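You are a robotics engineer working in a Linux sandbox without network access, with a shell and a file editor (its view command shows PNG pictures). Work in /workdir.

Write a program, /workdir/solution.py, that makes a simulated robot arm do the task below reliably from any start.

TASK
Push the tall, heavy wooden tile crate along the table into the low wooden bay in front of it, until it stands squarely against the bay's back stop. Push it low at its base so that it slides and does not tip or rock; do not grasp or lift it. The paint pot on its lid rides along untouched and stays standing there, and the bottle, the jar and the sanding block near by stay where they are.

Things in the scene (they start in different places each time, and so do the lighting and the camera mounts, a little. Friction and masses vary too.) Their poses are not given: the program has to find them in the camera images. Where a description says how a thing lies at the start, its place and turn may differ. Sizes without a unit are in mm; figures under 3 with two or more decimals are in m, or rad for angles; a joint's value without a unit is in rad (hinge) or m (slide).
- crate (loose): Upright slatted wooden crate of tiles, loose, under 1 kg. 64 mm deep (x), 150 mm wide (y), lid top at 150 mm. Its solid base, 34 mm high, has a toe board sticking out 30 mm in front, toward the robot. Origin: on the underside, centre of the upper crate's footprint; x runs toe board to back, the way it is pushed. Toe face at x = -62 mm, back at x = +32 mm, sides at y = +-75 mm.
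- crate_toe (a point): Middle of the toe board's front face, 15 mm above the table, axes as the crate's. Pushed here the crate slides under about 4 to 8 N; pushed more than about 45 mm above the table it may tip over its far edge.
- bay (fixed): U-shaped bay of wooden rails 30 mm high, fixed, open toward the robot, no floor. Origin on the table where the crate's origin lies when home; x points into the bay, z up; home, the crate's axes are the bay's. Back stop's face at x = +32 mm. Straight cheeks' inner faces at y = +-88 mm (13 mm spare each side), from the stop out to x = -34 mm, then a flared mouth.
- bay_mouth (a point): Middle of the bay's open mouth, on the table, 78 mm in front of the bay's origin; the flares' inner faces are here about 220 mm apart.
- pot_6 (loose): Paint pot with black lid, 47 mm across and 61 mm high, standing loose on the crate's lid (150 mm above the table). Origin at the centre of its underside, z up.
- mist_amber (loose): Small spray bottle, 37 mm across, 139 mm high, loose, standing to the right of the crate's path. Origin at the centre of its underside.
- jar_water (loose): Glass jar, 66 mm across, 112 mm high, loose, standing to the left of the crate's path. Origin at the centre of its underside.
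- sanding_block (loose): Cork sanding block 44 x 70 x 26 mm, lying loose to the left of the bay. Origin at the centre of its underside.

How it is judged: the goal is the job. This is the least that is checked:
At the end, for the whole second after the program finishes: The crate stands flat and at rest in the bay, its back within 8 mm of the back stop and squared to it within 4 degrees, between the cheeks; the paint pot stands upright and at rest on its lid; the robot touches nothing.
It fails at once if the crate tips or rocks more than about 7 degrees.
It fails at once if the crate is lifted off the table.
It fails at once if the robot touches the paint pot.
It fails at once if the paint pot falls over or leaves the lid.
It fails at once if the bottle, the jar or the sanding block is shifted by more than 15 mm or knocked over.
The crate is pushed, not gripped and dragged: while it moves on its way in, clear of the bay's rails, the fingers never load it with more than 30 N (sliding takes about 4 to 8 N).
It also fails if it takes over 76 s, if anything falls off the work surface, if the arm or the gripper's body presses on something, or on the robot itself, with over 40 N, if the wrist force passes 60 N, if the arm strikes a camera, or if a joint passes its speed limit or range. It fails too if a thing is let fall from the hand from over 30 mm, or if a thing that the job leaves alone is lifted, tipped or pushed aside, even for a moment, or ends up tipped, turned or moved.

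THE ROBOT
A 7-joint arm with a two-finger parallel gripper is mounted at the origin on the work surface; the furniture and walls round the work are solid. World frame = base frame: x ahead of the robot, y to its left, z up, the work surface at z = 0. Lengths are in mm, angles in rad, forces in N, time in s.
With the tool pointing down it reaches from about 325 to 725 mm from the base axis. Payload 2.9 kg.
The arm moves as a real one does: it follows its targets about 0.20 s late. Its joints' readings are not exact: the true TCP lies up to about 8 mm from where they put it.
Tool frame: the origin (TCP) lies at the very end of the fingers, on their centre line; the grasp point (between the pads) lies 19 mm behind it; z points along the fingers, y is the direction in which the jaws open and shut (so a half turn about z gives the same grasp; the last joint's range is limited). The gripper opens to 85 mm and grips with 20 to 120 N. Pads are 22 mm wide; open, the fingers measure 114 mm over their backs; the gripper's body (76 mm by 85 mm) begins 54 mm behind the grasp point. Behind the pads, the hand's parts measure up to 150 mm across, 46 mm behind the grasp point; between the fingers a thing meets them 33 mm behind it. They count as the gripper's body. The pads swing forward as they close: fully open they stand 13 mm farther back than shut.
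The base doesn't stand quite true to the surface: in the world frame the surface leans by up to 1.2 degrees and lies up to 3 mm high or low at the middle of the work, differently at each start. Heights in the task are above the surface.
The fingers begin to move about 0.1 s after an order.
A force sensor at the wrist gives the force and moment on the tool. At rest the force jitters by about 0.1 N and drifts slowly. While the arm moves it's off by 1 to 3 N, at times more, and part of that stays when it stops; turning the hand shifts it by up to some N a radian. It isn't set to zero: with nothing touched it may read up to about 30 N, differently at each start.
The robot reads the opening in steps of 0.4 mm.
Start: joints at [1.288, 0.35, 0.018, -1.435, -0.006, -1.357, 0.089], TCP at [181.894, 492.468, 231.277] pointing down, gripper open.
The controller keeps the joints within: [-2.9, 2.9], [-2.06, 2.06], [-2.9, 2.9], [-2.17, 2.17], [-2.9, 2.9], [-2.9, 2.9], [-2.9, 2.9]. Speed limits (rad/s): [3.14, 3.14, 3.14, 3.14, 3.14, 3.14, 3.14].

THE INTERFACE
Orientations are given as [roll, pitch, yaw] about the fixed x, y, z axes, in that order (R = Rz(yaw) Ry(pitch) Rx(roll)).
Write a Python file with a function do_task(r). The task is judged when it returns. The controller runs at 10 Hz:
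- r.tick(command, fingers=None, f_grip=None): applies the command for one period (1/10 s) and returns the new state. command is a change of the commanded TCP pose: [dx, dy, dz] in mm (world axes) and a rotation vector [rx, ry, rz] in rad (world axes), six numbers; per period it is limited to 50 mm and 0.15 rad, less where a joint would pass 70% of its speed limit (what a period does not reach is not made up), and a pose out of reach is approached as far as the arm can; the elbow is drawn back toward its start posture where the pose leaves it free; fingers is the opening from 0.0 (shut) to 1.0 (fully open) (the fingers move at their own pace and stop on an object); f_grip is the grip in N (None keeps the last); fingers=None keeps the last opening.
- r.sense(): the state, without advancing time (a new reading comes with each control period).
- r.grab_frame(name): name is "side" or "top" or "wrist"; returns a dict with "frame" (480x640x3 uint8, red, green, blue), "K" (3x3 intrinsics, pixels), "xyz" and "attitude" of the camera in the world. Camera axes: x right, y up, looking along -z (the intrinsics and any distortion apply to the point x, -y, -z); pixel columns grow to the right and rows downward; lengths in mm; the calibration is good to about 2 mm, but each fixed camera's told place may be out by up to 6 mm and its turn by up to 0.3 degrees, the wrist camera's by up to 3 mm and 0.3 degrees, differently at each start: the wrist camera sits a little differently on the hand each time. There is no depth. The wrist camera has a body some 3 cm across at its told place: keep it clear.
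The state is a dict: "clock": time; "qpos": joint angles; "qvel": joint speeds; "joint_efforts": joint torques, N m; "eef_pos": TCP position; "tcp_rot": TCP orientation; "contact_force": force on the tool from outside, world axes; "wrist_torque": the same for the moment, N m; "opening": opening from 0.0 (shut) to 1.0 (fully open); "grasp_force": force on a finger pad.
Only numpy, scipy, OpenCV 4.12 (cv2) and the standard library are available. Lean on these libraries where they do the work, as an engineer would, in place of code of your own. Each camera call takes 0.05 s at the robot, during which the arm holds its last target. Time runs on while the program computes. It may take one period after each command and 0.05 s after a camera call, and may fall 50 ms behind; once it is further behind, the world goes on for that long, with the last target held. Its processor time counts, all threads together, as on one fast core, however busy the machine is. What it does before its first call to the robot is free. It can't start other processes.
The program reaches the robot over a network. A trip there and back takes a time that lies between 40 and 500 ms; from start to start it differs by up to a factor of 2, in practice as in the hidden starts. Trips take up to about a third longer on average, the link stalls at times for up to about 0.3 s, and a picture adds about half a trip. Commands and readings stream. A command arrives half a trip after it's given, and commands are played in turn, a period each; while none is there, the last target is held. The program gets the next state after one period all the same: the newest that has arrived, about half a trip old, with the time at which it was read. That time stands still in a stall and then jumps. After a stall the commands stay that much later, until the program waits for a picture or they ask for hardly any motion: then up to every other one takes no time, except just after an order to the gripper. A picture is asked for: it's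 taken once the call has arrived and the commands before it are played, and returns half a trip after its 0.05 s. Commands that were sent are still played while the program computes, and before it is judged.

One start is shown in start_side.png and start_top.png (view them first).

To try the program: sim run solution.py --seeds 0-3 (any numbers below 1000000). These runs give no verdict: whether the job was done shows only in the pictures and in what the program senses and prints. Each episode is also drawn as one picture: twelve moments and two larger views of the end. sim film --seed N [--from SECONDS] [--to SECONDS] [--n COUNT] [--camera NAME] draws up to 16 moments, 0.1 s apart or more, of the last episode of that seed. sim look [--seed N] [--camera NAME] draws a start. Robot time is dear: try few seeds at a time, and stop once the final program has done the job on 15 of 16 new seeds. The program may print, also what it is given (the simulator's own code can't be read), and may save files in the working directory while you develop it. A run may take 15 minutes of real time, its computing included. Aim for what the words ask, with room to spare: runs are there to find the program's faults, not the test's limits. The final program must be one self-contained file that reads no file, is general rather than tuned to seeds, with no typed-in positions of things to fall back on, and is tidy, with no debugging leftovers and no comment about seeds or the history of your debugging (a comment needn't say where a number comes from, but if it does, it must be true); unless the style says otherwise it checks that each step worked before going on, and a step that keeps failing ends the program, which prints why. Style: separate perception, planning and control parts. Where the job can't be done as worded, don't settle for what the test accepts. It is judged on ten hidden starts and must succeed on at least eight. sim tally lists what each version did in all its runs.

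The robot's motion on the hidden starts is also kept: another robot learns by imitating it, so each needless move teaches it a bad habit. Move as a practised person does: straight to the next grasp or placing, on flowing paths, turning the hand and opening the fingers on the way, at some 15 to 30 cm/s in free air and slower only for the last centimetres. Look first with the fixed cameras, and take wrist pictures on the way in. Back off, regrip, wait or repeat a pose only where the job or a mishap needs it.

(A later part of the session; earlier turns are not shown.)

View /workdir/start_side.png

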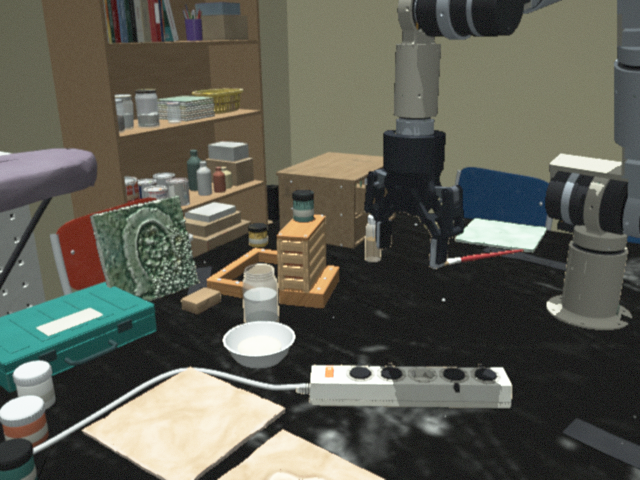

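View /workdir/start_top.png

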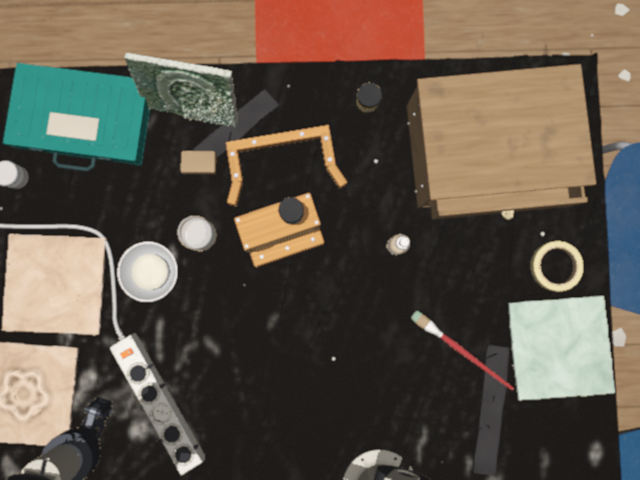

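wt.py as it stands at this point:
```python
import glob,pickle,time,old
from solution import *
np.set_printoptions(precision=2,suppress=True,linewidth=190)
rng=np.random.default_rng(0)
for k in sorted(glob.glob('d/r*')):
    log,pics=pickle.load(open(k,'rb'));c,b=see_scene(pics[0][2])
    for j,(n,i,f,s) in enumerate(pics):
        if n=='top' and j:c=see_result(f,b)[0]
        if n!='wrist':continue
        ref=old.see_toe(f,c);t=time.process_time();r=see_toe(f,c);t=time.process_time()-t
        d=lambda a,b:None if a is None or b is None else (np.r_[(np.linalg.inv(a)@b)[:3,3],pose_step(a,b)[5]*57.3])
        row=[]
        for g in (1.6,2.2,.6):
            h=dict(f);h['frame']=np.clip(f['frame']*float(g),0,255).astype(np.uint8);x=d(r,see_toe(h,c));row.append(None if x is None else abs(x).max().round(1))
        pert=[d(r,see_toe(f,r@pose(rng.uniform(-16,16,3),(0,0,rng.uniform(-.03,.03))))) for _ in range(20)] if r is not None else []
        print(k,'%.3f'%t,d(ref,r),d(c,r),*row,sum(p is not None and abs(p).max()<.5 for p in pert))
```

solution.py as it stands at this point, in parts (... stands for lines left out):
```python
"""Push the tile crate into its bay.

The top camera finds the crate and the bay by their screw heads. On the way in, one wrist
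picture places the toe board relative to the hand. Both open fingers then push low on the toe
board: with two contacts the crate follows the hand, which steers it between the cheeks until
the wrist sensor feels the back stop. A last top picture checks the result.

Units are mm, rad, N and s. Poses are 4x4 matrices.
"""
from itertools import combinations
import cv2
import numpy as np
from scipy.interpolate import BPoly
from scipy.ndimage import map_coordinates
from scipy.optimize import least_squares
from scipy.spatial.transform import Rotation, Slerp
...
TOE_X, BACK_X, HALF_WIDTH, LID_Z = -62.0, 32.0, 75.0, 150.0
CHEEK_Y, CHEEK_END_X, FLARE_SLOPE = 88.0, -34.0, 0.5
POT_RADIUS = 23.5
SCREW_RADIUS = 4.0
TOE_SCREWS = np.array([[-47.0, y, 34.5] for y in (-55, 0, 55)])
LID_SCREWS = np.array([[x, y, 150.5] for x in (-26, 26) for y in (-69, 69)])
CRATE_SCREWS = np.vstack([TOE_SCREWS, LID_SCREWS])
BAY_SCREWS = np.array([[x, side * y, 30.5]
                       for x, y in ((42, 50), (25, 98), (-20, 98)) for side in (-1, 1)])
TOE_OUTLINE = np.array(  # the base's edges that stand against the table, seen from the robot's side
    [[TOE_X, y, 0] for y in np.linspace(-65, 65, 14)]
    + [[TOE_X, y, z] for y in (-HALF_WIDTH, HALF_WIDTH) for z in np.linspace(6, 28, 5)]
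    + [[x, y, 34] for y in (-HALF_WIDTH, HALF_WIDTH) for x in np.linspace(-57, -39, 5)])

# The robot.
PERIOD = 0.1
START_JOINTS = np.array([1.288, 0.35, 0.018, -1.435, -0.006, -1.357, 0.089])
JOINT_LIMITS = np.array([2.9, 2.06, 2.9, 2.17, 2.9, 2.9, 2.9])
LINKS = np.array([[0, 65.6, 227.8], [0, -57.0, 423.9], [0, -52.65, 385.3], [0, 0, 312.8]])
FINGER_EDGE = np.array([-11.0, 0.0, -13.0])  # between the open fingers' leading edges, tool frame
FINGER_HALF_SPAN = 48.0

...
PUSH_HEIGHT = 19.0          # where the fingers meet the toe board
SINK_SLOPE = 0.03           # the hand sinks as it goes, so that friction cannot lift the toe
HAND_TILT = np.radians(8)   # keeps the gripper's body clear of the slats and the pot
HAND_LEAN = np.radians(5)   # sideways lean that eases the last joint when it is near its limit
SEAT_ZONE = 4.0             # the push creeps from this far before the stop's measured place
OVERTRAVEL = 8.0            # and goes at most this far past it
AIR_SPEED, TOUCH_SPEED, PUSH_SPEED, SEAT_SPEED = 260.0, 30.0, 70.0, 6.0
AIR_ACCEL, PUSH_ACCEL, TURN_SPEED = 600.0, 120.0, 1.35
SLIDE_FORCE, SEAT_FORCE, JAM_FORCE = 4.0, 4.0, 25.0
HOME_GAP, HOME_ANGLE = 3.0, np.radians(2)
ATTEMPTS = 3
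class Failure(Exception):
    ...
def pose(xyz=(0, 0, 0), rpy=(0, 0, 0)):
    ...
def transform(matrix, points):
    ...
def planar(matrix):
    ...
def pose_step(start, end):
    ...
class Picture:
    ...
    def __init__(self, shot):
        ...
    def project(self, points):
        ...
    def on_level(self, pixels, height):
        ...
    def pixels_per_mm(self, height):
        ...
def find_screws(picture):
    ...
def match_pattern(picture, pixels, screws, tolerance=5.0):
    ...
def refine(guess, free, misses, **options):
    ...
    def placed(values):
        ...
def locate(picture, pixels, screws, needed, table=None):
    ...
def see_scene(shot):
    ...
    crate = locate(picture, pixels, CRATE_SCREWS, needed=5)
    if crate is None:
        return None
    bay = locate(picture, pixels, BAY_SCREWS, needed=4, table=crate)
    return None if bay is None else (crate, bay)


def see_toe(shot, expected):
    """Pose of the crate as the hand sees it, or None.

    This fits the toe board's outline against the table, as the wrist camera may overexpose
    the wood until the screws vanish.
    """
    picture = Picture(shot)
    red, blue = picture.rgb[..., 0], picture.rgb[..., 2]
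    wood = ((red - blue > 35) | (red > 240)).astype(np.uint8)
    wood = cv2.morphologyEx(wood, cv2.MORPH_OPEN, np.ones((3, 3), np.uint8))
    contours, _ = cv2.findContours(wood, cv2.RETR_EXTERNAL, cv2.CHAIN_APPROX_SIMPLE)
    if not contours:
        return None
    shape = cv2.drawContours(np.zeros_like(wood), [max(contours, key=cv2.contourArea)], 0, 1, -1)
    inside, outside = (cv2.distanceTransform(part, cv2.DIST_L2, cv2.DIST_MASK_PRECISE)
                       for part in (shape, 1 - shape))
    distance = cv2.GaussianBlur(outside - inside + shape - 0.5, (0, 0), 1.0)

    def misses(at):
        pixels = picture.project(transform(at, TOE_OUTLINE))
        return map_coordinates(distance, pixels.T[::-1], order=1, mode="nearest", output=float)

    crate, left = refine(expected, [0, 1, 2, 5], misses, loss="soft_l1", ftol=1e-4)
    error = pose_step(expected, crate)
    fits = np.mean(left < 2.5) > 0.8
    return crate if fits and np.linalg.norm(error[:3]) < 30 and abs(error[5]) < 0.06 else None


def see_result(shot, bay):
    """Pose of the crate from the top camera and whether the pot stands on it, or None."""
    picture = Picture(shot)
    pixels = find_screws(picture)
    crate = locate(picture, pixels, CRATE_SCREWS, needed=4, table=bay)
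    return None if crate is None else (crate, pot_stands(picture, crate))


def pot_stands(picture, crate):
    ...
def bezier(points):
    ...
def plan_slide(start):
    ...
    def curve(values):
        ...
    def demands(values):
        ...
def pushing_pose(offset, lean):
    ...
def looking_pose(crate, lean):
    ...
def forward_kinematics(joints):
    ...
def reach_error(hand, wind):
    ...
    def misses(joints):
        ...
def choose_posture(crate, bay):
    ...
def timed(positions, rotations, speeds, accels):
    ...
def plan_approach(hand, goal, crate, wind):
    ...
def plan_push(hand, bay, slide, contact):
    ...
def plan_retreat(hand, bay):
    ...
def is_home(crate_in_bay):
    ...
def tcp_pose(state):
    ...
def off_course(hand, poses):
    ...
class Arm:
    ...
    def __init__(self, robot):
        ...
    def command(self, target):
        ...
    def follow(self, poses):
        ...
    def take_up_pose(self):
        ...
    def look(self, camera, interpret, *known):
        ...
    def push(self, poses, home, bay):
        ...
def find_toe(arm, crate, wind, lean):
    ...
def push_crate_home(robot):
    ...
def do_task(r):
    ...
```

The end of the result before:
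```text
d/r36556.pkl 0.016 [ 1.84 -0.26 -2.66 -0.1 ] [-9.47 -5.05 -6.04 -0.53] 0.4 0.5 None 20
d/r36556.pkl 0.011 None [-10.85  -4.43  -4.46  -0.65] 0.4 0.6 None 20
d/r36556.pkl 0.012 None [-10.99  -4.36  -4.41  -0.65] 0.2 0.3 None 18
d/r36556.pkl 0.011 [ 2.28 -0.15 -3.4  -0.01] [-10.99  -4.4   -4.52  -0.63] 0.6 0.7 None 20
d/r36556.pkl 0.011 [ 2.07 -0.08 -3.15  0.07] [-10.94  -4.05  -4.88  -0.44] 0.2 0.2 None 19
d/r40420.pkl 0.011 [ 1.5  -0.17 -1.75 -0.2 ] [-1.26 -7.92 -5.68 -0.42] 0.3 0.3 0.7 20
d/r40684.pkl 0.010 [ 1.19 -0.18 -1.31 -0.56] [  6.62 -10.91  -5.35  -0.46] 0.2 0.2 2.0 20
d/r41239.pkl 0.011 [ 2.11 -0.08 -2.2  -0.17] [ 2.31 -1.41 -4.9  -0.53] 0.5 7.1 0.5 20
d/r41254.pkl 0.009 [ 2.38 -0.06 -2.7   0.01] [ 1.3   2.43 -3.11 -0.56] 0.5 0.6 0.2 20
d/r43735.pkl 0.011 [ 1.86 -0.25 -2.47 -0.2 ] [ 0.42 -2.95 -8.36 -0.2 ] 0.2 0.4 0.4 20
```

```bash
cd /workdir; python3 - <<'E'
s=open('solution.py').read()
a=s.index("TOE_OUTLINE =");b=s.index("\n# The robot.")
s=s[:a]+'''# Points on the base's rounded edges that make its outline, seen from above on the robot's side.
TOE_OUTLINE = np.array(
    [[-61.3, y, 0.7] for y in np.linspace(-65, 65, 14)]
    + [[-61.3, y, z] for y in (-74.4, 74.4) for z in np.linspace(6, 28, 5)]
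    + [[x, y, 33.3] for y in (-74.4, 74.4) for x in np.linspace(-57, -39, 5)])
'''+s[b:]
s=s.replace("((red - blue > 35) | (red > 240))","((red - blue > np.minimum(35, 8 + 0.3 * red)) | (red > 240))")
s=s.replace("""The top camera finds the crate and the bay by their screw heads. On the way in, one wrist
picture places the toe board relative to the hand.""","""The top camera finds the crate and the bay by their screw heads. On the way in, one wrist
picture places the toe board relative to the hand.""")
open('solution.py','w').write(s)
E
python3 wt.py; sim run solution.py --seeds 1000-1003
```

```text
d/r36556.pkl 0.015 [-0.15  0.03 -0.13 -0.02] [-11.45  -4.75  -3.52  -0.45] 0.4 0.5 None 20
d/r36556.pkl 0.012 None [-12.89  -4.19  -1.97  -0.64] 0.2 0.4 None 15
d/r36556.pkl 0.012 None [-12.89  -4.16  -2.03  -0.59] 0.4 0.4 None 18
d/r36556.pkl 0.011 [ 0.4   0.   -1.05 -0.03] [-12.87  -4.23  -2.17  -0.64] 0.5 0.6 None 20
d/r36556.pkl 0.012 [ 0.12  0.02 -0.54 -0.01] [-12.88  -3.93  -2.28  -0.53] 0.1 0.3 0.5 19
d/r40420.pkl 0.011 [-0.57  0.06  0.77 -0.13] [-3.33 -7.69 -3.15 -0.35] 0.3 0.3 0.5 20
d/r40684.pkl 0.010 [-1.01  0.14  1.32 -0.47] [  4.42 -10.6   -2.72  -0.38] 0.2 0.2 2.2 20
d/r41239.pkl 0.011 [-0.06 -0.12  0.37 -0.14] [ 0.14 -1.44 -2.33 -0.5 ] 0.4 6.8 0.6 20
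d/r41254.pkl 0.010 [ 0.3  -0.04 -0.21  0.01] [-0.78  2.48 -0.62 -0.56] 0.5 0.6 0.1 20
d/r43735.pkl 0.012 [-0.23  0.04  0.11 -0.08] [-1.66 -2.66 -5.79 -0.08] 0.1 0.3 0.4 20
seed 1000: ran (10.96 s)
  peaks (forces smoothed over 0.04 s; joint_speed as a share of its limit): {'wrist_N': 18.54, 'joint_speed': 0.54}
  printed:
    push ended, stop felt: crate 0.1 mm from the stop, -1.0 mm off centre, -0.0 deg off square
    done: the crate is home
seed 1001: ran (12.38 s, 0.07 s of it while the program computed)
  peaks (forces smoothed over 0.04 s; joint_speed as a share of its limit): {'wrist_N': 18.43, 'joint_speed': 0.29}
  printed:
    push ended, stop felt: crate -0.1 mm from the stop, 0.4 mm off centre, 0.0 deg off square
    done: the crate is home
seed 1002: ran (10.65 s)
  peaks (forces smoothed over 0.04 s; joint_speed as a share of its limit): {'wrist_N': 18.69, 'joint_speed': 0.54}
  printed:
    push ended, stop felt: crate 0.2 mm from the stop, -1.7 mm off centre, 0.1 deg off square
    done: the crate is home
seed 1003: ran (10.57 s, 0.07 s of it while the program computed)
  peaks (forces smoothed over 0.04 s; joint_speed as a share of its limit): {'wrist_N': 21.17, 'joint_speed': 0.56}
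  printed:
    push ended, stop felt: crate -0.0 mm from the stop, -0.2 mm off centre, -0.0 deg off square
    done: the crate is home
seed 1000 drawn, picture: /workdir/pics/film_15_1000.png
seed 1001 drawn, picture: /workdir/pics/film_15_1001.png
seed 1002 drawn, picture: /workdir/pics/film_15_1002.png
seed 1003 drawn, picture: /workdir/pics/film_15_1003.png
4 run
```

```bash
cd /workdir; sim run solution.py --seeds 1004-1009 | grep -v drawn; sim run solution.py --seeds 1010-1015 | grep -v drawn; sim tally; python3 -c "
import cv2,numpy as np,glob
o=[]
for s in range(1000,1016):
    im=cv2.imread(glob.glob(f'pics/film_*_{s}.png')[0]);o.append(np.hstack([cv2.resize(im[745:945,780:1060],None,fx=1,fy=1),cv2.resize(im[510:610,980:1120],None,fx=2,fy=2)[:,:200]]))
cv2.imwrite('m.png',np.vstack([np.hstack(o[i:i+4]) for i in range(0,16,4)]))"
```

View /workdir/m.png

```text
seed 1004: ran (10.31 s)
  peaks (forces smoothed over 0.04 s; joint_speed as a share of its limit): {'wrist_N': 19.64, 'joint_speed': 0.59}
  printed:
    push ended, stop felt: crate -0.2 mm from the stop, 0.3 mm off centre, -0.1 deg off square
    done: the crate is home
seed 1005: ran (11.21 s)
  peaks (forces smoothed over 0.04 s; joint_speed as a share of its limit): {'wrist_N': 16.08, 'joint_speed': 0.59}
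  printed:
    push ended, stop felt: crate -0.2 mm from the stop, 0.8 mm off centre, -0.1 deg off square
    done: the crate is home
seed 1006: ran (10.74 s)
  peaks (forces smoothed over 0.04 s; joint_speed as a share of its limit): {'wrist_N': 17.47, 'joint_speed': 0.55}
  printed:
    push ended, stop felt: crate 0.3 mm from the stop, -1.4 mm off centre, -0.0 deg off square
    done: the crate is home
seed 1007: ran (10.83 s)
  peaks (forces smoothed over 0.04 s; joint_speed as a share of its limit): {'wrist_N': 18.14, 'joint_speed': 0.53}
  printed:
    push ended, stop felt: crate 0.1 mm from the stop, -0.1 mm off centre, 0.0 deg off square
    done: the crate is home
seed 1008: ran (9.9 s, 0.06 s of it while the program computed)
  peaks (forces smoothed over 0.04 s; joint_speed as a share of its limit): {'wrist_N': 18.94, 'joint_speed': 0.55}
  printed:
    push ended, stop felt: crate -0.0 mm from the stop, 0.7 mm off centre, 0.0 deg off square
    done: the crate is home
seed 1009: ran (10.69 s)
  peaks (forces smoothed over 0.04 s; joint_speed as a share of its limit): {'wrist_N': 24.0, 'joint_speed': 0.53}
  printed:
    push ended, stop felt: crate 0.1 mm from the stop, -0.2 mm off centre, 0.0 deg off square
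    done: the crate is home
6 run
seed 1010: ran (12.1 s, 0.06 s of it while the program computed)
  peaks (forces smoothed over 0.04 s; joint_speed as a share of its limit): {'wrist_N': 19.64, 'joint_speed': 0.3}
  printed:
    push ended, stop felt: crate -0.1 mm from the stop, 0.5 mm off centre, -0.1 deg off square
    done: the crate is home
seed 1011: ran (11.09 s)
  peaks (forces smoothed over 0.04 s; joint_speed as a share of its limit): {'wrist_N': 19.87, 'joint_speed': 0.63}
  printed:
    push ended, stop felt: crate 0.2 mm from the stop, -0.2 mm off centre, 0.0 deg off square
    done: the crate is home
seed 1012: ran (11.02 s)
  peaks (forces smoothed over 0.04 s; joint_speed as a share of its limit): {'wrist_N': 22.85, 'joint_speed': 0.59}
  printed:
    push ended, stop felt: crate 0.3 mm from the stop, -1.5 mm off centre, 0.0 deg off square
    done: the crate is home
seed 1013: ran (10.86 s, 0.07 s of it while the program computed)
  peaks (forces smoothed over 0.04 s; joint_speed as a share of its limit): {'wrist_N': 21.09, 'joint_speed': 0.56}
  printed:
    push ended, stop felt: crate 0.3 mm from the stop, -3.0 mm off centre, -0.0 deg off square
    done: the crate is home
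seed 1014: ran (11.84 s, 0.06 s of it while the program computed)
  peaks (forces smoothed over 0.04 s; joint_speed as a share of its limit): {'wrist_N': 18.9, 'joint_speed': 0.31}
  printed:
    push ended, stop felt: crate 0.2 mm from the stop, 1.0 mm off centre, -0.1 deg off square
    done: the crate is home
seed 1015: ran (12.73 s)
  peaks (forces smoothed over 0.04 s; joint_speed as a share of its limit): {'wrist_N': 18.94, 'joint_speed': 0.57}
  printed:
    push ended, stop felt: crate 0.5 mm from the stop, -2.1 mm off centre, -0.0 deg off square
    done: the crate is home
6 run
version 1, probe.py: 2 runs, on seeds 1-2; peak wrist force 0 N, highest fall 0 mm, largest shift of a thing to be left alone 0 mm
version 2, probe2.py: 1 runs, on seeds 2; peak wrist force 1 N, highest fall 0 mm, largest shift of a thing to be left alone 0 mm
version 3, dev.py: 3 runs, on seeds 2,20,31; peak wrist force 20 N, highest fall 0 mm, largest shift of a thing to be left alone 0 mm
version 4, dev.py: 4 runs, on seeds 22,26,31,36; peak wrist force 30 N, highest fall 0 mm, largest shift of a thing to be left alone 0 mm
version 5, dev.py: 1 runs, on seeds 31; peak wrist force 22 N, highest fall 0 mm, largest shift of a thing to be left alone 0 mm
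version 6, solution.py as it stands: 16 runs, on seeds 1000-1015; peak wrist force 24 N, highest fall 0 mm, largest shift of a thing to be left alone 0 mm
```

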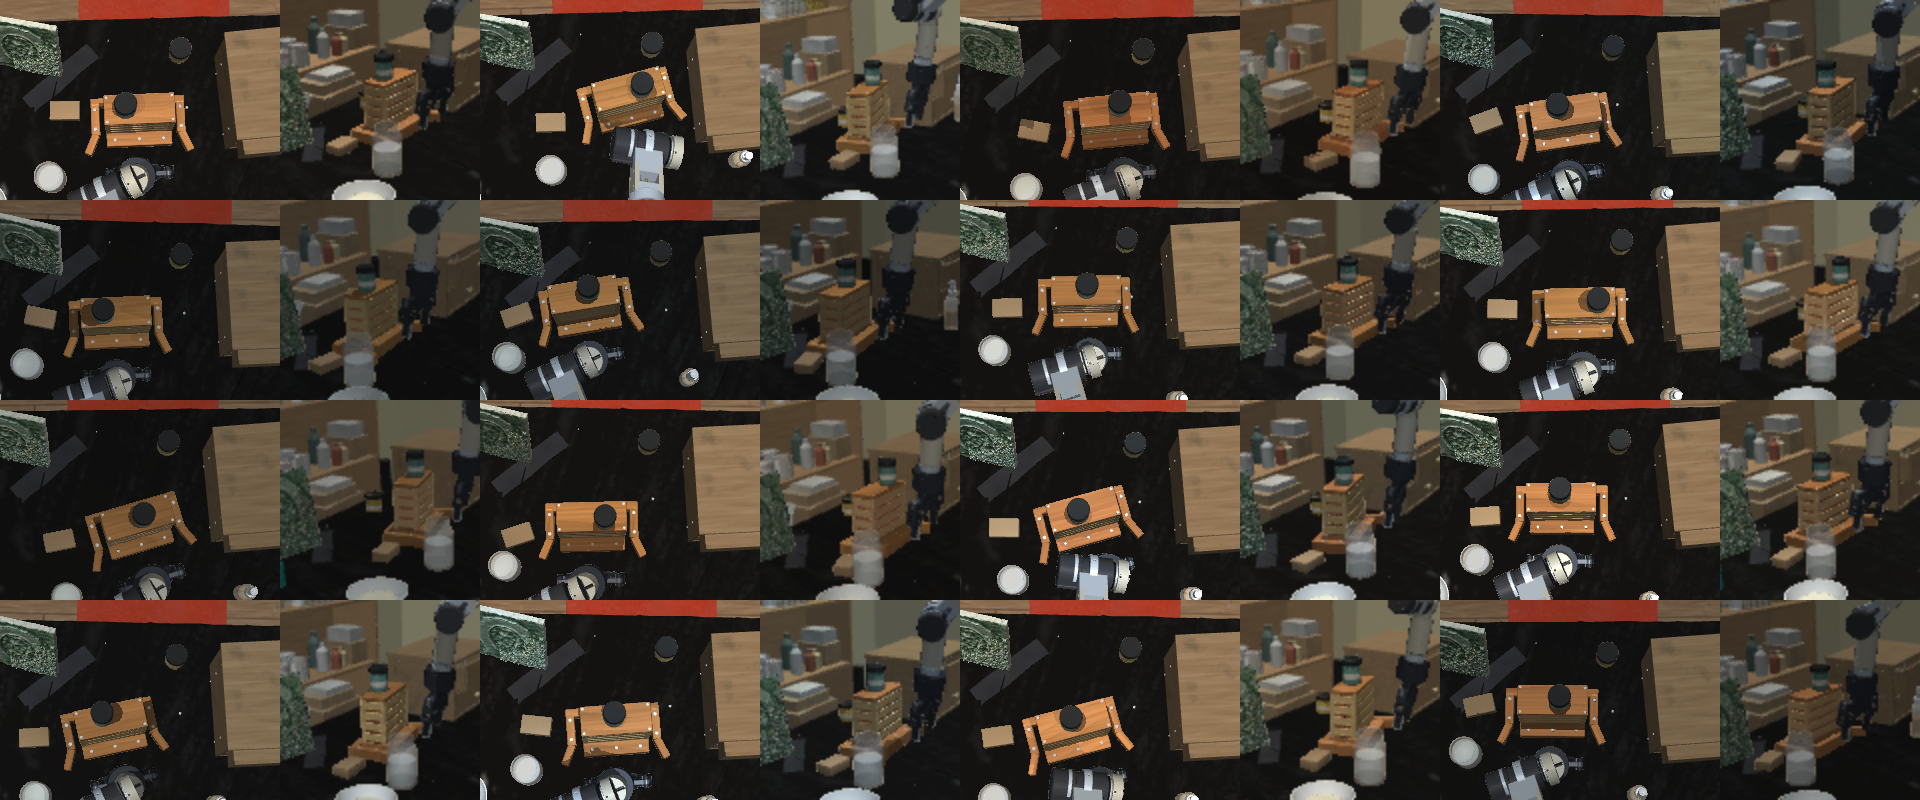

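```bash
cd /workdir; sim film --seed 1015 --from 2.4 --to 6.9 --n 16 --camera wrist; sed -n 1,62p solution.py; tail -62 solution.py
```

```text
picture: /workdir/pics/part_3_1015.png
"""Push the tile crate into its bay.

The top camera finds the crate and the bay by their screw heads. On the way in, one wrist
picture places the toe board relative to the hand. Both open fingers then push low on the toe
board: with two contacts the crate follows the hand, which steers it between the cheeks until
the wrist sensor feels the back stop. A last top picture checks the result.

Units are mm, rad, N and s. Poses are 4x4 matrices.
"""
from itertools import combinations

import cv2
import numpy as np
from scipy.interpolate import BPoly
from scipy.ndimage import map_coordinates
from scipy.optimize import least_squares
from scipy.spatial.transform import Rotation, Slerp

# The crate and the bay, each in its own frame.
TOE_X, BACK_X, HALF_WIDTH, LID_Z = -62.0, 32.0, 75.0, 150.0
CHEEK_Y, CHEEK_END_X, FLARE_SLOPE = 88.0, -34.0, 0.5
POT_RADIUS = 23.5
SCREW_RADIUS = 4.0
TOE_SCREWS = np.array([[-47.0, y, 34.5] for y in (-55, 0, 55)])
LID_SCREWS = np.array([[x, y, 150.5] for x in (-26, 26) for y in (-69, 69)])
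CRATE_SCREWS = np.vstack([TOE_SCREWS, LID_SCREWS])
BAY_SCREWS = np.array([[x, side * y, 30.5]
                       for x, y in ((42, 50), (25, 98), (-20, 98)) for side in (-1, 1)])
# Points on the base's rounded edges that make its outline, seen from above on the robot's side.
TOE_OUTLINE = np.array(
    [[-61.3, y, 0.7] for y in np.linspace(-65, 65, 14)]
    + [[-61.3, y, z] for y in (-74.4, 74.4) for z in np.linspace(6, 28, 5)]
    + [[x, y, 33.3] for y in (-74.4, 74.4) for x in np.linspace(-57, -39, 5)])

# The robot.
PERIOD = 0.1
START_JOINTS = np.array([1.288, 0.35, 0.018, -1.435, -0.006, -1.357, 0.089])
JOINT_LIMITS = np.array([2.9, 2.06, 2.9, 2.17, 2.9, 2.9, 2.9])
LINKS = np.array([[0, 65.6, 227.8], [0, -57.0, 423.9], [0, -52.65, 385.3], [0, 0, 312.8]])
FINGER_EDGE = np.array([-11.0, 0.0, -13.0])  # between the open fingers' leading edges, tool frame
FINGER_HALF_SPAN = 48.0

# The push.
PUSH_HEIGHT = 19.0          # where the fingers meet the toe board
SINK_SLOPE = 0.03           # the hand sinks as it goes, so that friction cannot lift the toe
HAND_TILT = np.radians(8)   # keeps the gripper's body clear of the slats and the pot
HAND_LEAN = np.radians(5)   # sideways lean that eases the last joint when it is near its limit
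SEAT_ZONE = 4.0             # the push creeps from this far before the stop's measured place
OVERTRAVEL = 8.0            # and goes at most this far past it
AIR_SPEED, TOUCH_SPEED, PUSH_SPEED, SEAT_SPEED = 260.0, 30.0, 70.0, 6.0
AIR_ACCEL, PUSH_ACCEL, TURN_SPEED = 600.0, 120.0, 1.35
SLIDE_FORCE, SEAT_FORCE, JAM_FORCE = 4.0, 4.0, 25.0
HOME_GAP, HOME_ANGLE = 3.0, np.radians(2)
ATTEMPTS = 3


class Failure(Exception):
    """A step that cannot be made to work."""


def pose(xyz=(0, 0, 0), rpy=(0, 0, 0)):
    matrix = np.eye(4)
                free.append(state["contact_force"])
            elif off_course(tcp_pose(state), poses):
                return "off course"
            elif along < -SEAT_ZONE:
                sliding.append(resistance)
            elif resistance > max(np.median(sliding[-8:]), SLIDE_FORCE) + SEAT_FORCE:
                return "stop felt"
        return "no stop felt"


def find_toe(arm, crate, wind, lean):
    """Go to the looking pose and locate the crate from there, trying a little higher if needed."""
    for rise in (0, 40):
        goal = pose((0, 0, rise)) @ looking_pose(crate, lean)
        arm.follow(plan_approach(arm.target, goal, crate, wind))
        seen = arm.look("wrist", see_toe, crate)
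        if seen is not None:
            return seen
    raise Failure("the wrist camera does not find the toe board")


def push_crate_home(robot):
    arm = Arm(robot)
    scene = arm.look("top", see_scene)
    if scene is None:
        raise Failure("the top camera does not find the crate and the bay")
    crate, bay = scene
    wind, lean = choose_posture(crate, bay)
    for _ in range(ATTEMPTS):
        start = planar(np.linalg.inv(bay) @ crate)
        slide, offset = plan_slide(start)
        contact = pushing_pose(offset, lean)

        # The top camera tells where the bay is from the crate, the wrist camera where the
        # crate is from the hand: so the errors of camera mount and joint readings drop out.
        near_crate = find_toe(arm, crate, wind, lean)
        near_bay = near_crate @ np.linalg.inv(pose((*start[:2], 0), (0, 0, start[2])))
        poses = plan_push(arm.target, near_bay, slide, contact)
        ending = arm.push(poses, near_bay @ contact, near_bay)
        arm.follow(plan_retreat(arm.target, near_bay))

        result = arm.look("top", see_result, bay)
        if result is None:
            raise Failure(f"the top camera does not find the crate after the push ({ending})")
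        crate, pot_standing = result
        x, y, heading = planar(np.linalg.inv(bay) @ crate)
        print(f"push ended, {ending}: crate {-x:.1f} mm from the stop, {y:.1f} mm off centre, "
              f"{np.degrees(heading):.1f} deg off square")
        if not pot_standing:
            raise Failure("the paint pot is not seen standing on the lid")
        if is_home((x, y, heading)):
            return
        arm.take_up_pose()
    raise Failure(f"the crate is not home after {ATTEMPTS} pushes")


def do_task(r):
    try:
        push_crate_home(r)
        print("done: the crate is home")
    except Failure as reason:
        print(f"stopped: {reason}")
```

View /workdir/pics/part_3_1015.png

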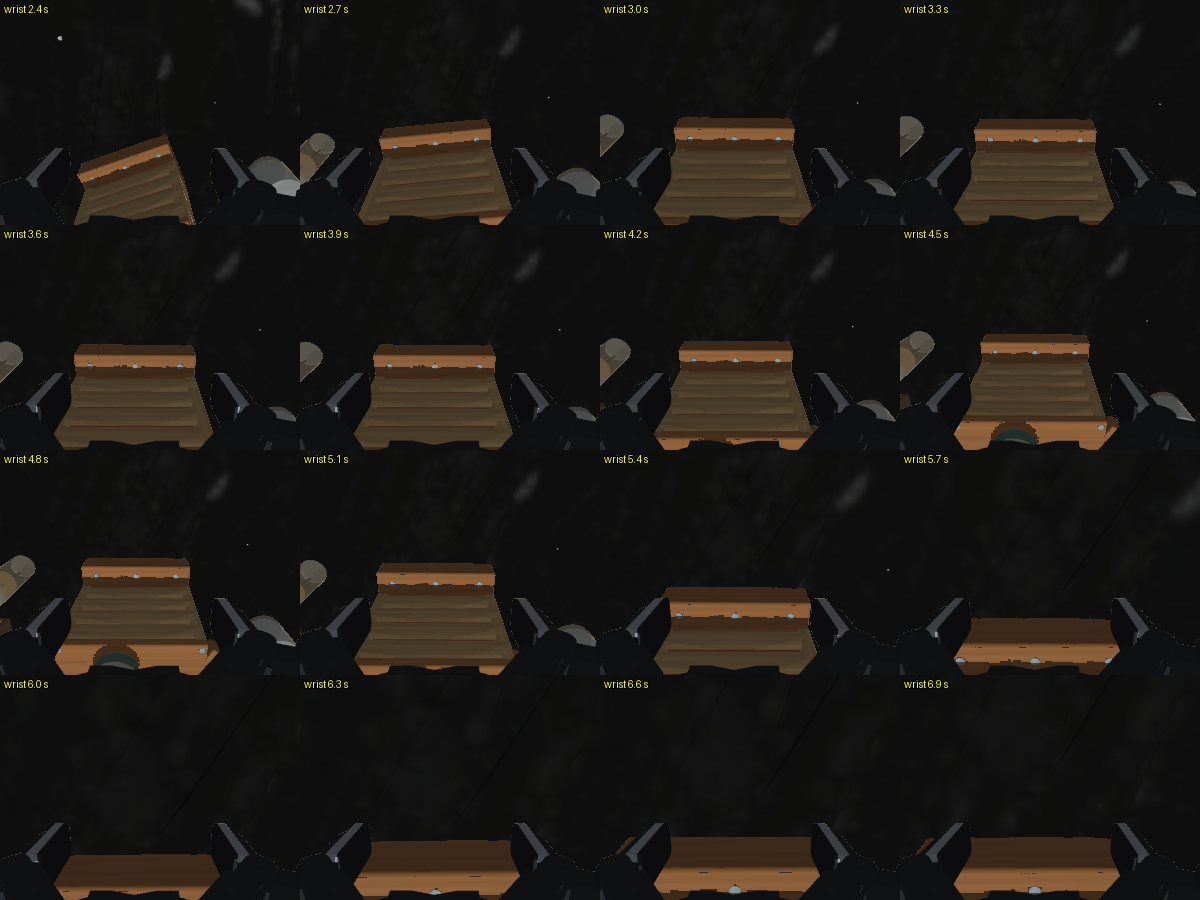

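```bash
cd /workdir; cat solution.py wrap.txt > dev.py; sim run dev.py --seeds 1015 | tee o.txt; k=$(awk '/ log /{print $2}' o.txt); cat > v.py <<'E'
import pickle,sys
import solution as S
from solution import *
np.set_printoptions(precision=1,suppress=True,linewidth=190)
l,p=pickle.load(open('d/r%s.pkl'%sys.argv[1],'rb'));o=[];c,b=see_scene(p[0][2])
rf=S.refine;last=[]
def spy(*a,**k): r=rf(*a,**k);last.append(r);return r
S.refine=spy
for n,i,f,s in p:
  if n=='wrist':
    r=see_toe(f,c);im=f['frame'].copy();P=Picture(f);print(r is not None,pose_step(c,last[-1][0])*[1,1,1,57,57,57],last[-1][1])
    red,blue=P.rgb[...,0],P.rgb[...,2];w=((red - blue > np.minimum(35, 8 + 0.3 * red)) | (red > 240))
    m=np.repeat(w[...,None],3,2).astype(np.uint8)*200
    for T,col in((c,(0,0,255)),(last[-1][0],(0,255,0))):
      for q in P.project(transform(T,TOE_OUTLINE)): cv2.circle(im,tuple(np.round(q).astype(int)),1,col,-1)
    o.append(np.hstack([im,m]))
cv2.imwrite('m.png',np.vstack([o[0],o[-1]])[...,::-1])
E
python3 v.py $k
```

View /workdir/m.png

```text
seed 1015: ran (12.73 s, 0.05 s of it while the program computed)
  peaks (forces smoothed over 0.04 s; joint_speed as a share of its limit): {'wrist_N': 19.23, 'joint_speed': 0.57}
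  printed:
    push ended, stop felt: crate 0.6 mm from the stop, -2.1 mm off centre, -0.0 deg off square
    done: the crate is home
    log 38742
seed 1015 drawn, picture: /workdir/pics/film_28_1015.png
1 run
False [-9.5 -5.8 15.1  0.   0.  -2.1] [ 6.6  0.6  0.3  1.3  4.9  3.7  3.3  5.2  6.5  5.2  2.8  3.5  0.9  5.8  8.3  6.2  5.4  5.5  3.5 10.9  8.6  7.   5.2  3.2  1.2  2.5  6.3  8.   6.9  0.1  0.7  2.3  2.1  4.3]
False [-11.2  -7.5  20.9   0.    0.   -1.5] [4.9 0.3 0.2 3.6 8.3 5.7 6.9 3.1 8.4 6.9 5.6 4.5 2.7 5.6 6.7 4.2 2.3 3.7 5.2 9.  6.6 5.1 4.9 3.2 0.3 1.9 1.1 2.7 3.6 0.6 1.2 4.3 3.5 2.7]
False [-7.7 -4.5 15.1 -0.  -0.   0.1] [ 4.2  2.8  1.   6.7  9.1  5.5  6.4  6.8  9.8  7.9  8.   3.9  1.2  7.   2.3  2.   2.   2.2  1.  10.7  7.6  5.8  4.2  3.3  1.4  6.3  6.3  5.   0.2  0.3  2.1  1.5  4.7  3.7]
True [  3.9 -10.1  -2.1   0.    0.   -0.6] [0.1 0.3 0.4 0.5 0.3 0.2 0.  0.1 0.2 0.4 0.5 0.6 0.2 0.3 0.  0.1 0.2 0.1 0.3 1.1 0.4 0.3 0.1 0.3 0.  0.2 0.3 0.3 0.  0.1 0.5 0.1 0.6 0.2]
```

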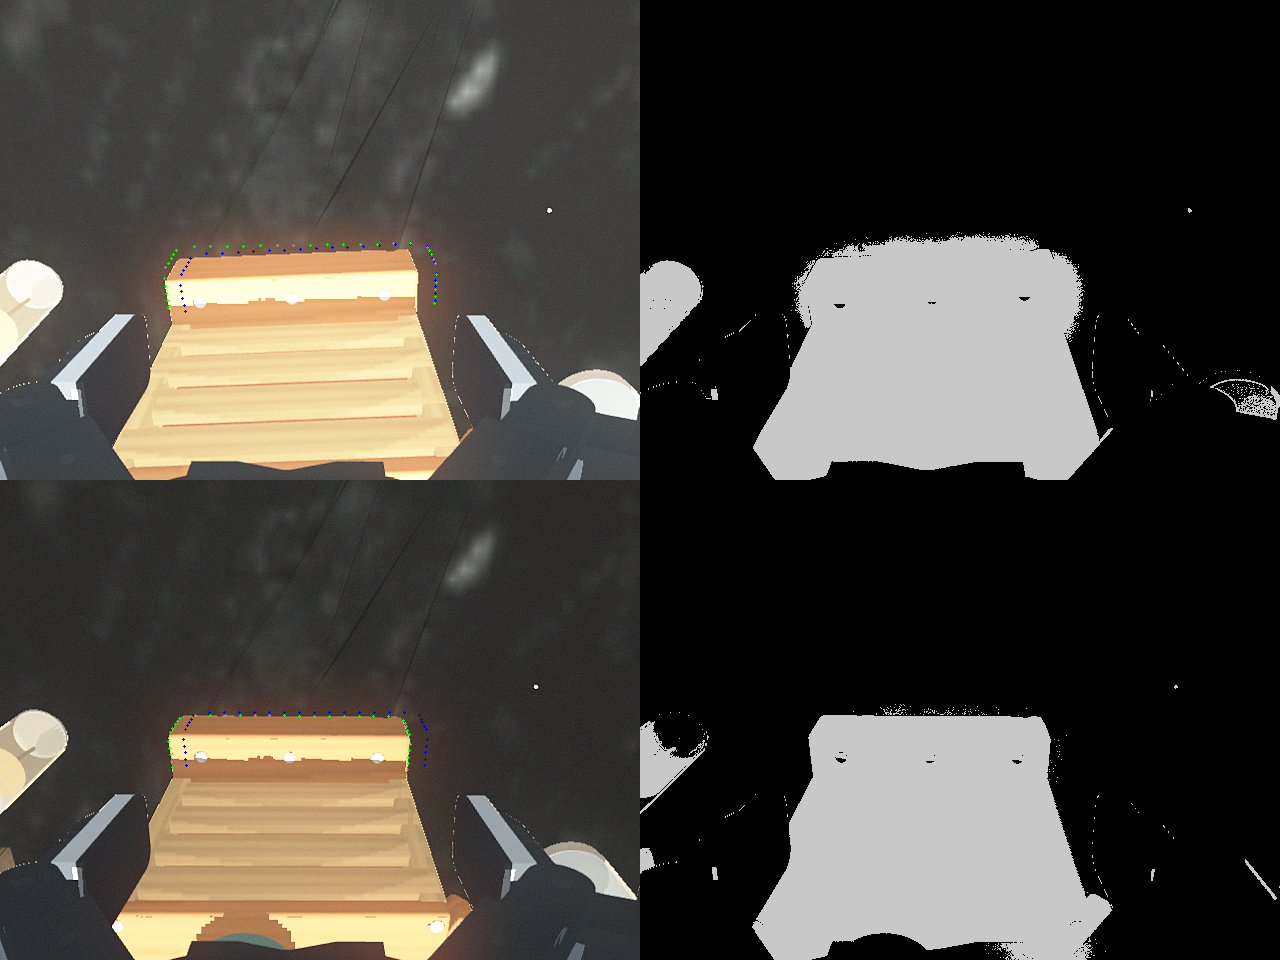

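```bash
cd /workdir; python3 - <<'E'
s=open('solution.py').read()
a=s.index("def see_toe");b=s.index("def see_result")
s=s[:a]+'''def fit_outline(picture, mask, expected):
    """Crate pose that lays the toe board's outline on the mask's, and the misses in pixels."""
    mask = cv2.morphologyEx(mask.astype(np.uint8), cv2.MORPH_OPEN, np.ones((3, 3), np.uint8))
    contours, _ = cv2.findContours(mask, cv2.RETR_EXTERNAL, cv2.CHAIN_APPROX_SIMPLE)
    if not contours:
        return expected, np.array([np.inf])
    shape = cv2.drawContours(np.zeros_like(mask), [max(contours, key=cv2.contourArea)], 0, 1, -1)
    inside, outside = (cv2.distanceTransform(part, cv2.DIST_L2, cv2.DIST_MASK_PRECISE)
                       for part in (shape, 1 - shape))
    distance = cv2.GaussianBlur(outside - inside + shape - 0.5, (0, 0), 1.0)

    def misses(at):
        pixels = picture.project(transform(at, TOE_OUTLINE))
        return map_coordinates(distance, pixels.T[::-1], order=1, mode="nearest", output=float)

    return refine(expected, [0, 1, 2, 5], misses, loss="soft_l1", ftol=1e-4)


def see_toe(shot, expected):
    """Pose of the crate as the hand sees it, or None.

    The wrist camera may overexpose the wood until the screws vanish and a glow surrounds it.
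    So this goes by the outline against the table, at whichever colour threshold fits best.
    """
    picture = Picture(shot)
    red, blue = picture.rgb[..., 0], picture.rgb[..., 2]
    fits = [fit_outline(picture, (red - blue > level) | (red > 225), expected)
            for level in (24, 40, 60, 85)]
    crate, misses = min(fits, key=lambda fit: fit[1].mean())
    error = pose_step(expected, crate)
    plausible = np.linalg.norm(error[:3]) < 30 and abs(error[5]) < 0.06
    return crate if plausible and np.mean(misses < 2) > 0.8 else None


'''+s[b:]
open('solution.py','w').write(s)
E
python3 wt.py; python3 - <<'E'
import glob,pickle,sys
sys.path.insert(0,'/workdir')
from solution import *
np.set_printoptions(precision=2,suppress=True,linewidth=190)
for k in sorted(glob.glob('/workdir/d/r*')):
    log,pics=pickle.load(open(k,'rb'));c,b=see_scene(pics[0][2]);P=Picture(pics[1][2]);red,blue=P.rgb[...,0],P.rgb[...,2]
    print(k[-9:],np.array([fit_outline(P,(red-blue>l)|(red>225),c)[1].mean() for l in (24,40,60,85)]))
E
```

```text
d/r36556.pkl 0.048 [ 0.53 -0.11 -0.2  -0.09] [-10.78  -4.89  -3.59  -0.52] 0.7 1.0 2.3 20
d/r36556.pkl 0.046 None [-12.29  -4.24  -2.04  -0.59] 0.5 0.9 None 17
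d/r36556.pkl 0.047 None [-12.58  -4.    -1.89  -0.38] 0.3 0.6 None 18
d/r36556.pkl 0.046 [ 0.72  0.17 -0.93  0.24] [-12.54  -4.06  -2.05  -0.37] 0.3 0.6 None 20
d/r36556.pkl 0.051 [ 0.47  0.08 -0.21  0.02] [-12.53  -3.88  -1.94  -0.49] 0.2 0.1 0.0 19
d/r38742.pkl 0.048 [ 0.64 -0.12  0.41 -0.13] [  3.83 -10.53  -2.45  -0.49] 0.6 None None 20
d/r38742.pkl 0.045 [ 0.29 -0.18  0.78 -0.3 ] [  3.52 -10.57  -2.35  -0.6 ] 0.2 None None 20
d/r38742.pkl 0.047 [ 0.32 -0.21  0.79 -0.36] [  3.53 -10.57  -2.21  -0.65] 0.1 None None 20
d/r38742.pkl 0.045 [ 0.5  -0.18  0.15 -0.1 ] [  3.68 -10.51  -2.65  -0.43] 0.2 0.4 0.3 20
d/r40420.pkl 0.045 [-0.66  0.11  0.94 -0.11] [-3.41 -7.64 -2.98 -0.33] 0.1 0.1 0.9 20
d/r40684.pkl 0.045 [-1.14  0.25  1.55 -0.47] [  4.29 -10.49  -2.49  -0.37] 0.0 0.0 2.3 20
d/r41239.pkl 0.046 [ 0.82 -0.1  -0.04 -0.03] [ 1.03 -1.42 -2.74 -0.38] 0.7 0.8 0.7 20
d/r41254.pkl 0.045 [ 0.31 -0.05 -0.24 -0.  ] [-0.77  2.46 -0.65 -0.57] 0.0 0.0 0.0 20
d/r43735.pkl 0.052 [-0.12 -0.05 -0.12 -0.09] [-1.56 -2.75 -6.02 -0.09] 0.6 0.7 0.6 20
36556.pkl [0.34 0.25 0.27 0.25]
38742.pkl [5.57 2.75 0.34 0.29]
40420.pkl [0.23 0.35 0.31 1.66]
40684.pkl [0.18 0.3  0.23 2.98]
41239.pkl [0.87 0.31 0.4  0.25]
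41254.pkl [0.23 0.16 0.2  0.22]
43735.pkl [0.29 0.25 0.26 1.97]
```

```bash
cd /workdir; for b in 2000-2003 2004-2009 2010-2015; do sim run solution.py --seeds $b | grep -v -e drawn -e printed | sed 's/peaks (.*)://' ; done; sim tally | tail -2; python3 -c "
import cv2,numpy as np,glob
o=[]
for s in range(2000,2016):
    im=cv2.imread(glob.glob(f'pics/film_*_{s}.png')[0]);o.append(np.hstack([im[745:945,780:1060],cv2.resize(im[510:610,980:1120],None,fx=2,fy=2)[:,:200]]))
cv2.imwrite('m.png',np.vstack([np.hstack(o[i:i+4]) for i in range(0,16,4)]))"
```

View /workdir/m.png

```text
seed 2000: ran (10.44 s)
   {'wrist_N': 18.65, 'joint_speed': 0.58}
    push ended, stop felt: crate 0.1 mm from the stop, -1.1 mm off centre, 0.0 deg off square
    done: the crate is home
seed 2001: ran (11.86 s)
   {'wrist_N': 19.06, 'joint_speed': 0.31}
    push ended, stop felt: crate -0.1 mm from the stop, 1.1 mm off centre, -0.0 deg off square
    done: the crate is home
seed 2002: ran (11.09 s)
   {'wrist_N': 21.6, 'joint_speed': 0.51}
    push ended, stop felt: crate -0.0 mm from the stop, -1.9 mm off centre, 0.0 deg off square
    done: the crate is home
seed 2003: ran (10.37 s, 0.07 s of it while the program computed)
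   {'wrist_N': 20.34, 'joint_speed': 0.56}
    push ended, stop felt: crate -0.0 mm from the stop, -0.9 mm off centre, -0.1 deg off square
    done: the crate is home
4 run
seed 2004: ran (11.77 s, 0.07 s of it while the program computed)
   {'wrist_N': 17.25, 'joint_speed': 0.3}
    push ended, stop felt: crate 0.3 mm from the stop, 1.1 mm off centre, -0.0 deg off square
    done: the crate is home
seed 2005: ran (12.42 s, 0.07 s of it while the program computed)
   {'wrist_N': 18.19, 'joint_speed': 0.29}
    push ended, stop felt: crate 0.1 mm from the stop, 0.8 mm off centre, -0.1 deg off square
    done: the crate is home
seed 2006: ran (10.71 s)
   {'wrist_N': 18.01, 'joint_speed': 0.59}
    push ended, stop felt: crate -0.2 mm from the stop, 0.8 mm off centre, -0.1 deg off square
    done: the crate is home
seed 2007: ran (10.48 s)
   {'wrist_N': 17.77, 'joint_speed': 0.59}
    push ended, stop felt: crate -0.1 mm from the stop, -2.3 mm off centre, 0.0 deg off square
    done: the crate is home
seed 2008: ran (10.79 s)
   {'wrist_N': 23.76, 'joint_speed': 0.6}
    push ended, stop felt: crate -0.2 mm from the stop, 0.3 mm off centre, -0.1 deg off square
    done: the crate is home
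seed 2009: ran (10.45 s)
   {'wrist_N': 19.89, 'joint_speed': 0.53}
    push ended, stop felt: crate 0.1 mm from the stop, -0.4 mm off centre, 0.0 deg off square
    done: the crate is home
6 run
seed 2010: ran (10.62 s)
   {'wrist_N': 19.14, 'joint_speed': 0.6}
    push ended, stop felt: crate -0.0 mm from the stop, 0.9 mm off centre, 0.1 deg off square
    done: the crate is home
seed 2011: ran (10.99 s)
   {'wrist_N': 18.39, 'joint_speed': 0.57}
    push ended, stop felt: crate 0.1 mm from the stop, -1.1 mm off centre, 0.1 deg off square
    done: the crate is home
seed 2012: ran (10.51 s)
   {'wrist_N': 20.62, 'joint_speed': 0.54}
    push ended, stop felt: crate 0.4 mm from the stop, 0.3 mm off centre, 0.1 deg off square
    done: the crate is home
seed 2013: ran (11.85 s)
   {'wrist_N': 17.06, 'joint_speed': 0.3}
    push ended, stop felt: crate 0.1 mm from the stop, -0.4 mm off centre, -0.0 deg off square
    done: the crate is home
seed 2014: ran (10.89 s)
   {'wrist_N': 25.08, 'joint_speed': 0.56}
    push ended, stop felt: crate 0.6 mm from the stop, 0.7 mm off centre, 0.0 deg off square
    done: the crate is home
seed 2015: ran (11.71 s)
   {'wrist_N': 16.26, 'joint_speed': 0.31}
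    push ended, stop felt: crate -0.1 mm from the stop, -0.3 mm off centre, 0.0 deg off square
    done: the crate is home
6 run
version 7, dev.py: 1 runs, on seeds 1015; peak wrist force 19 N, highest fall 0 mm, largest shift of a thing to be left alone 0 mm
version 8, solution.py as it stands: 16 runs, on seeds 2000-2015; peak wrist force 25 N, highest fall 0 mm, largest shift of a thing to be left alone 0 mm
```

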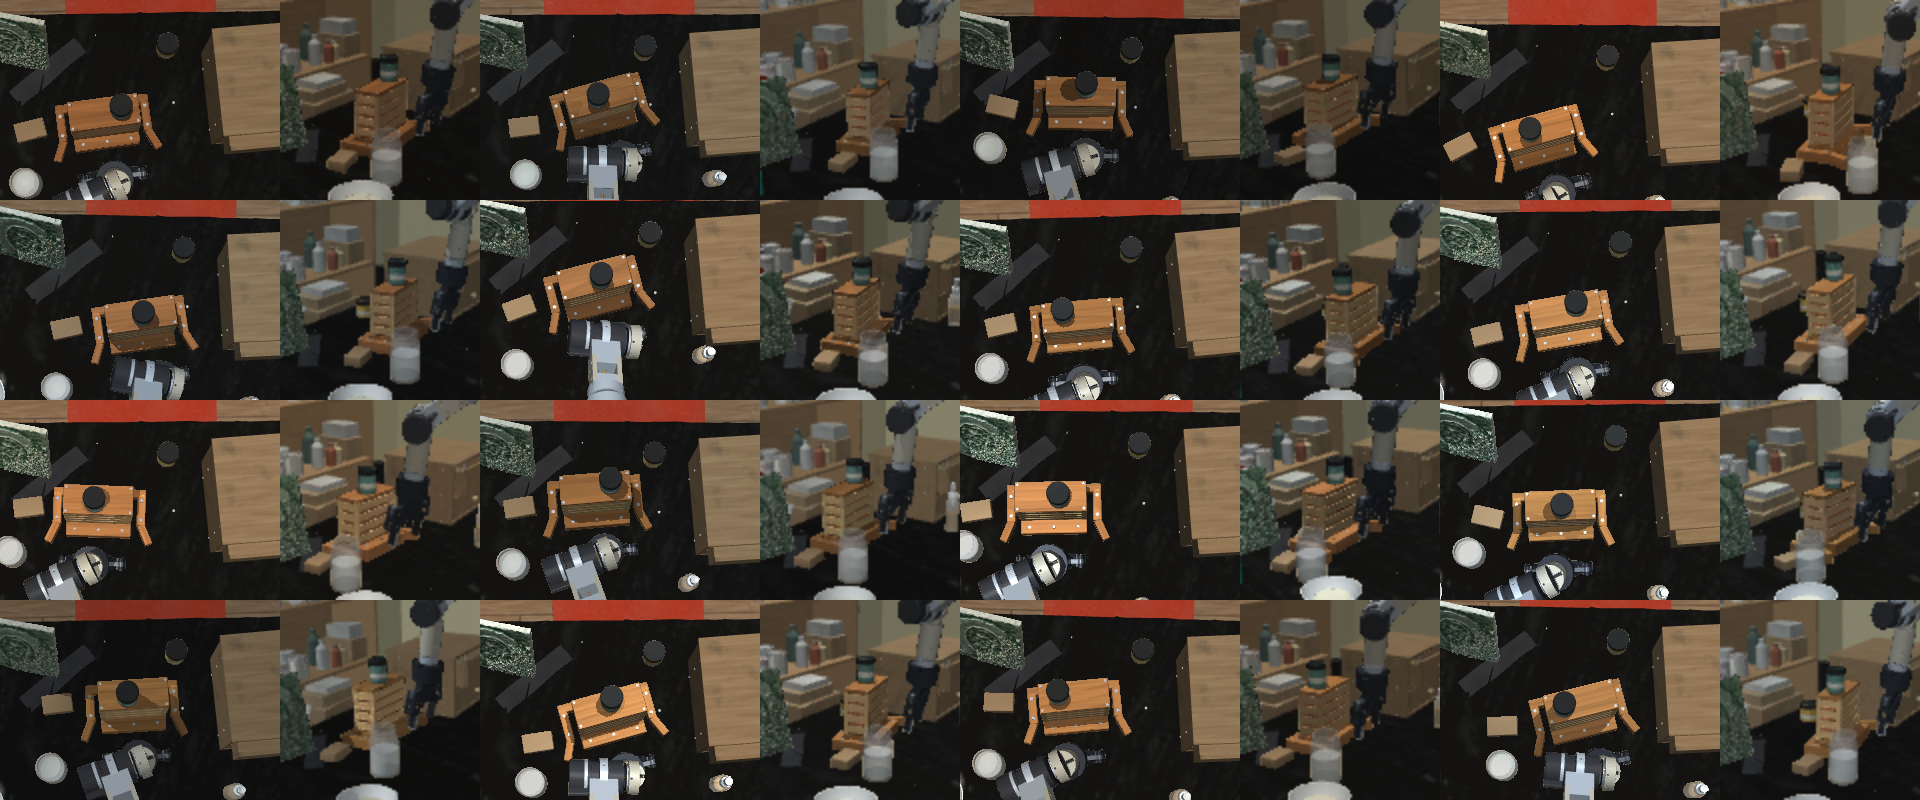

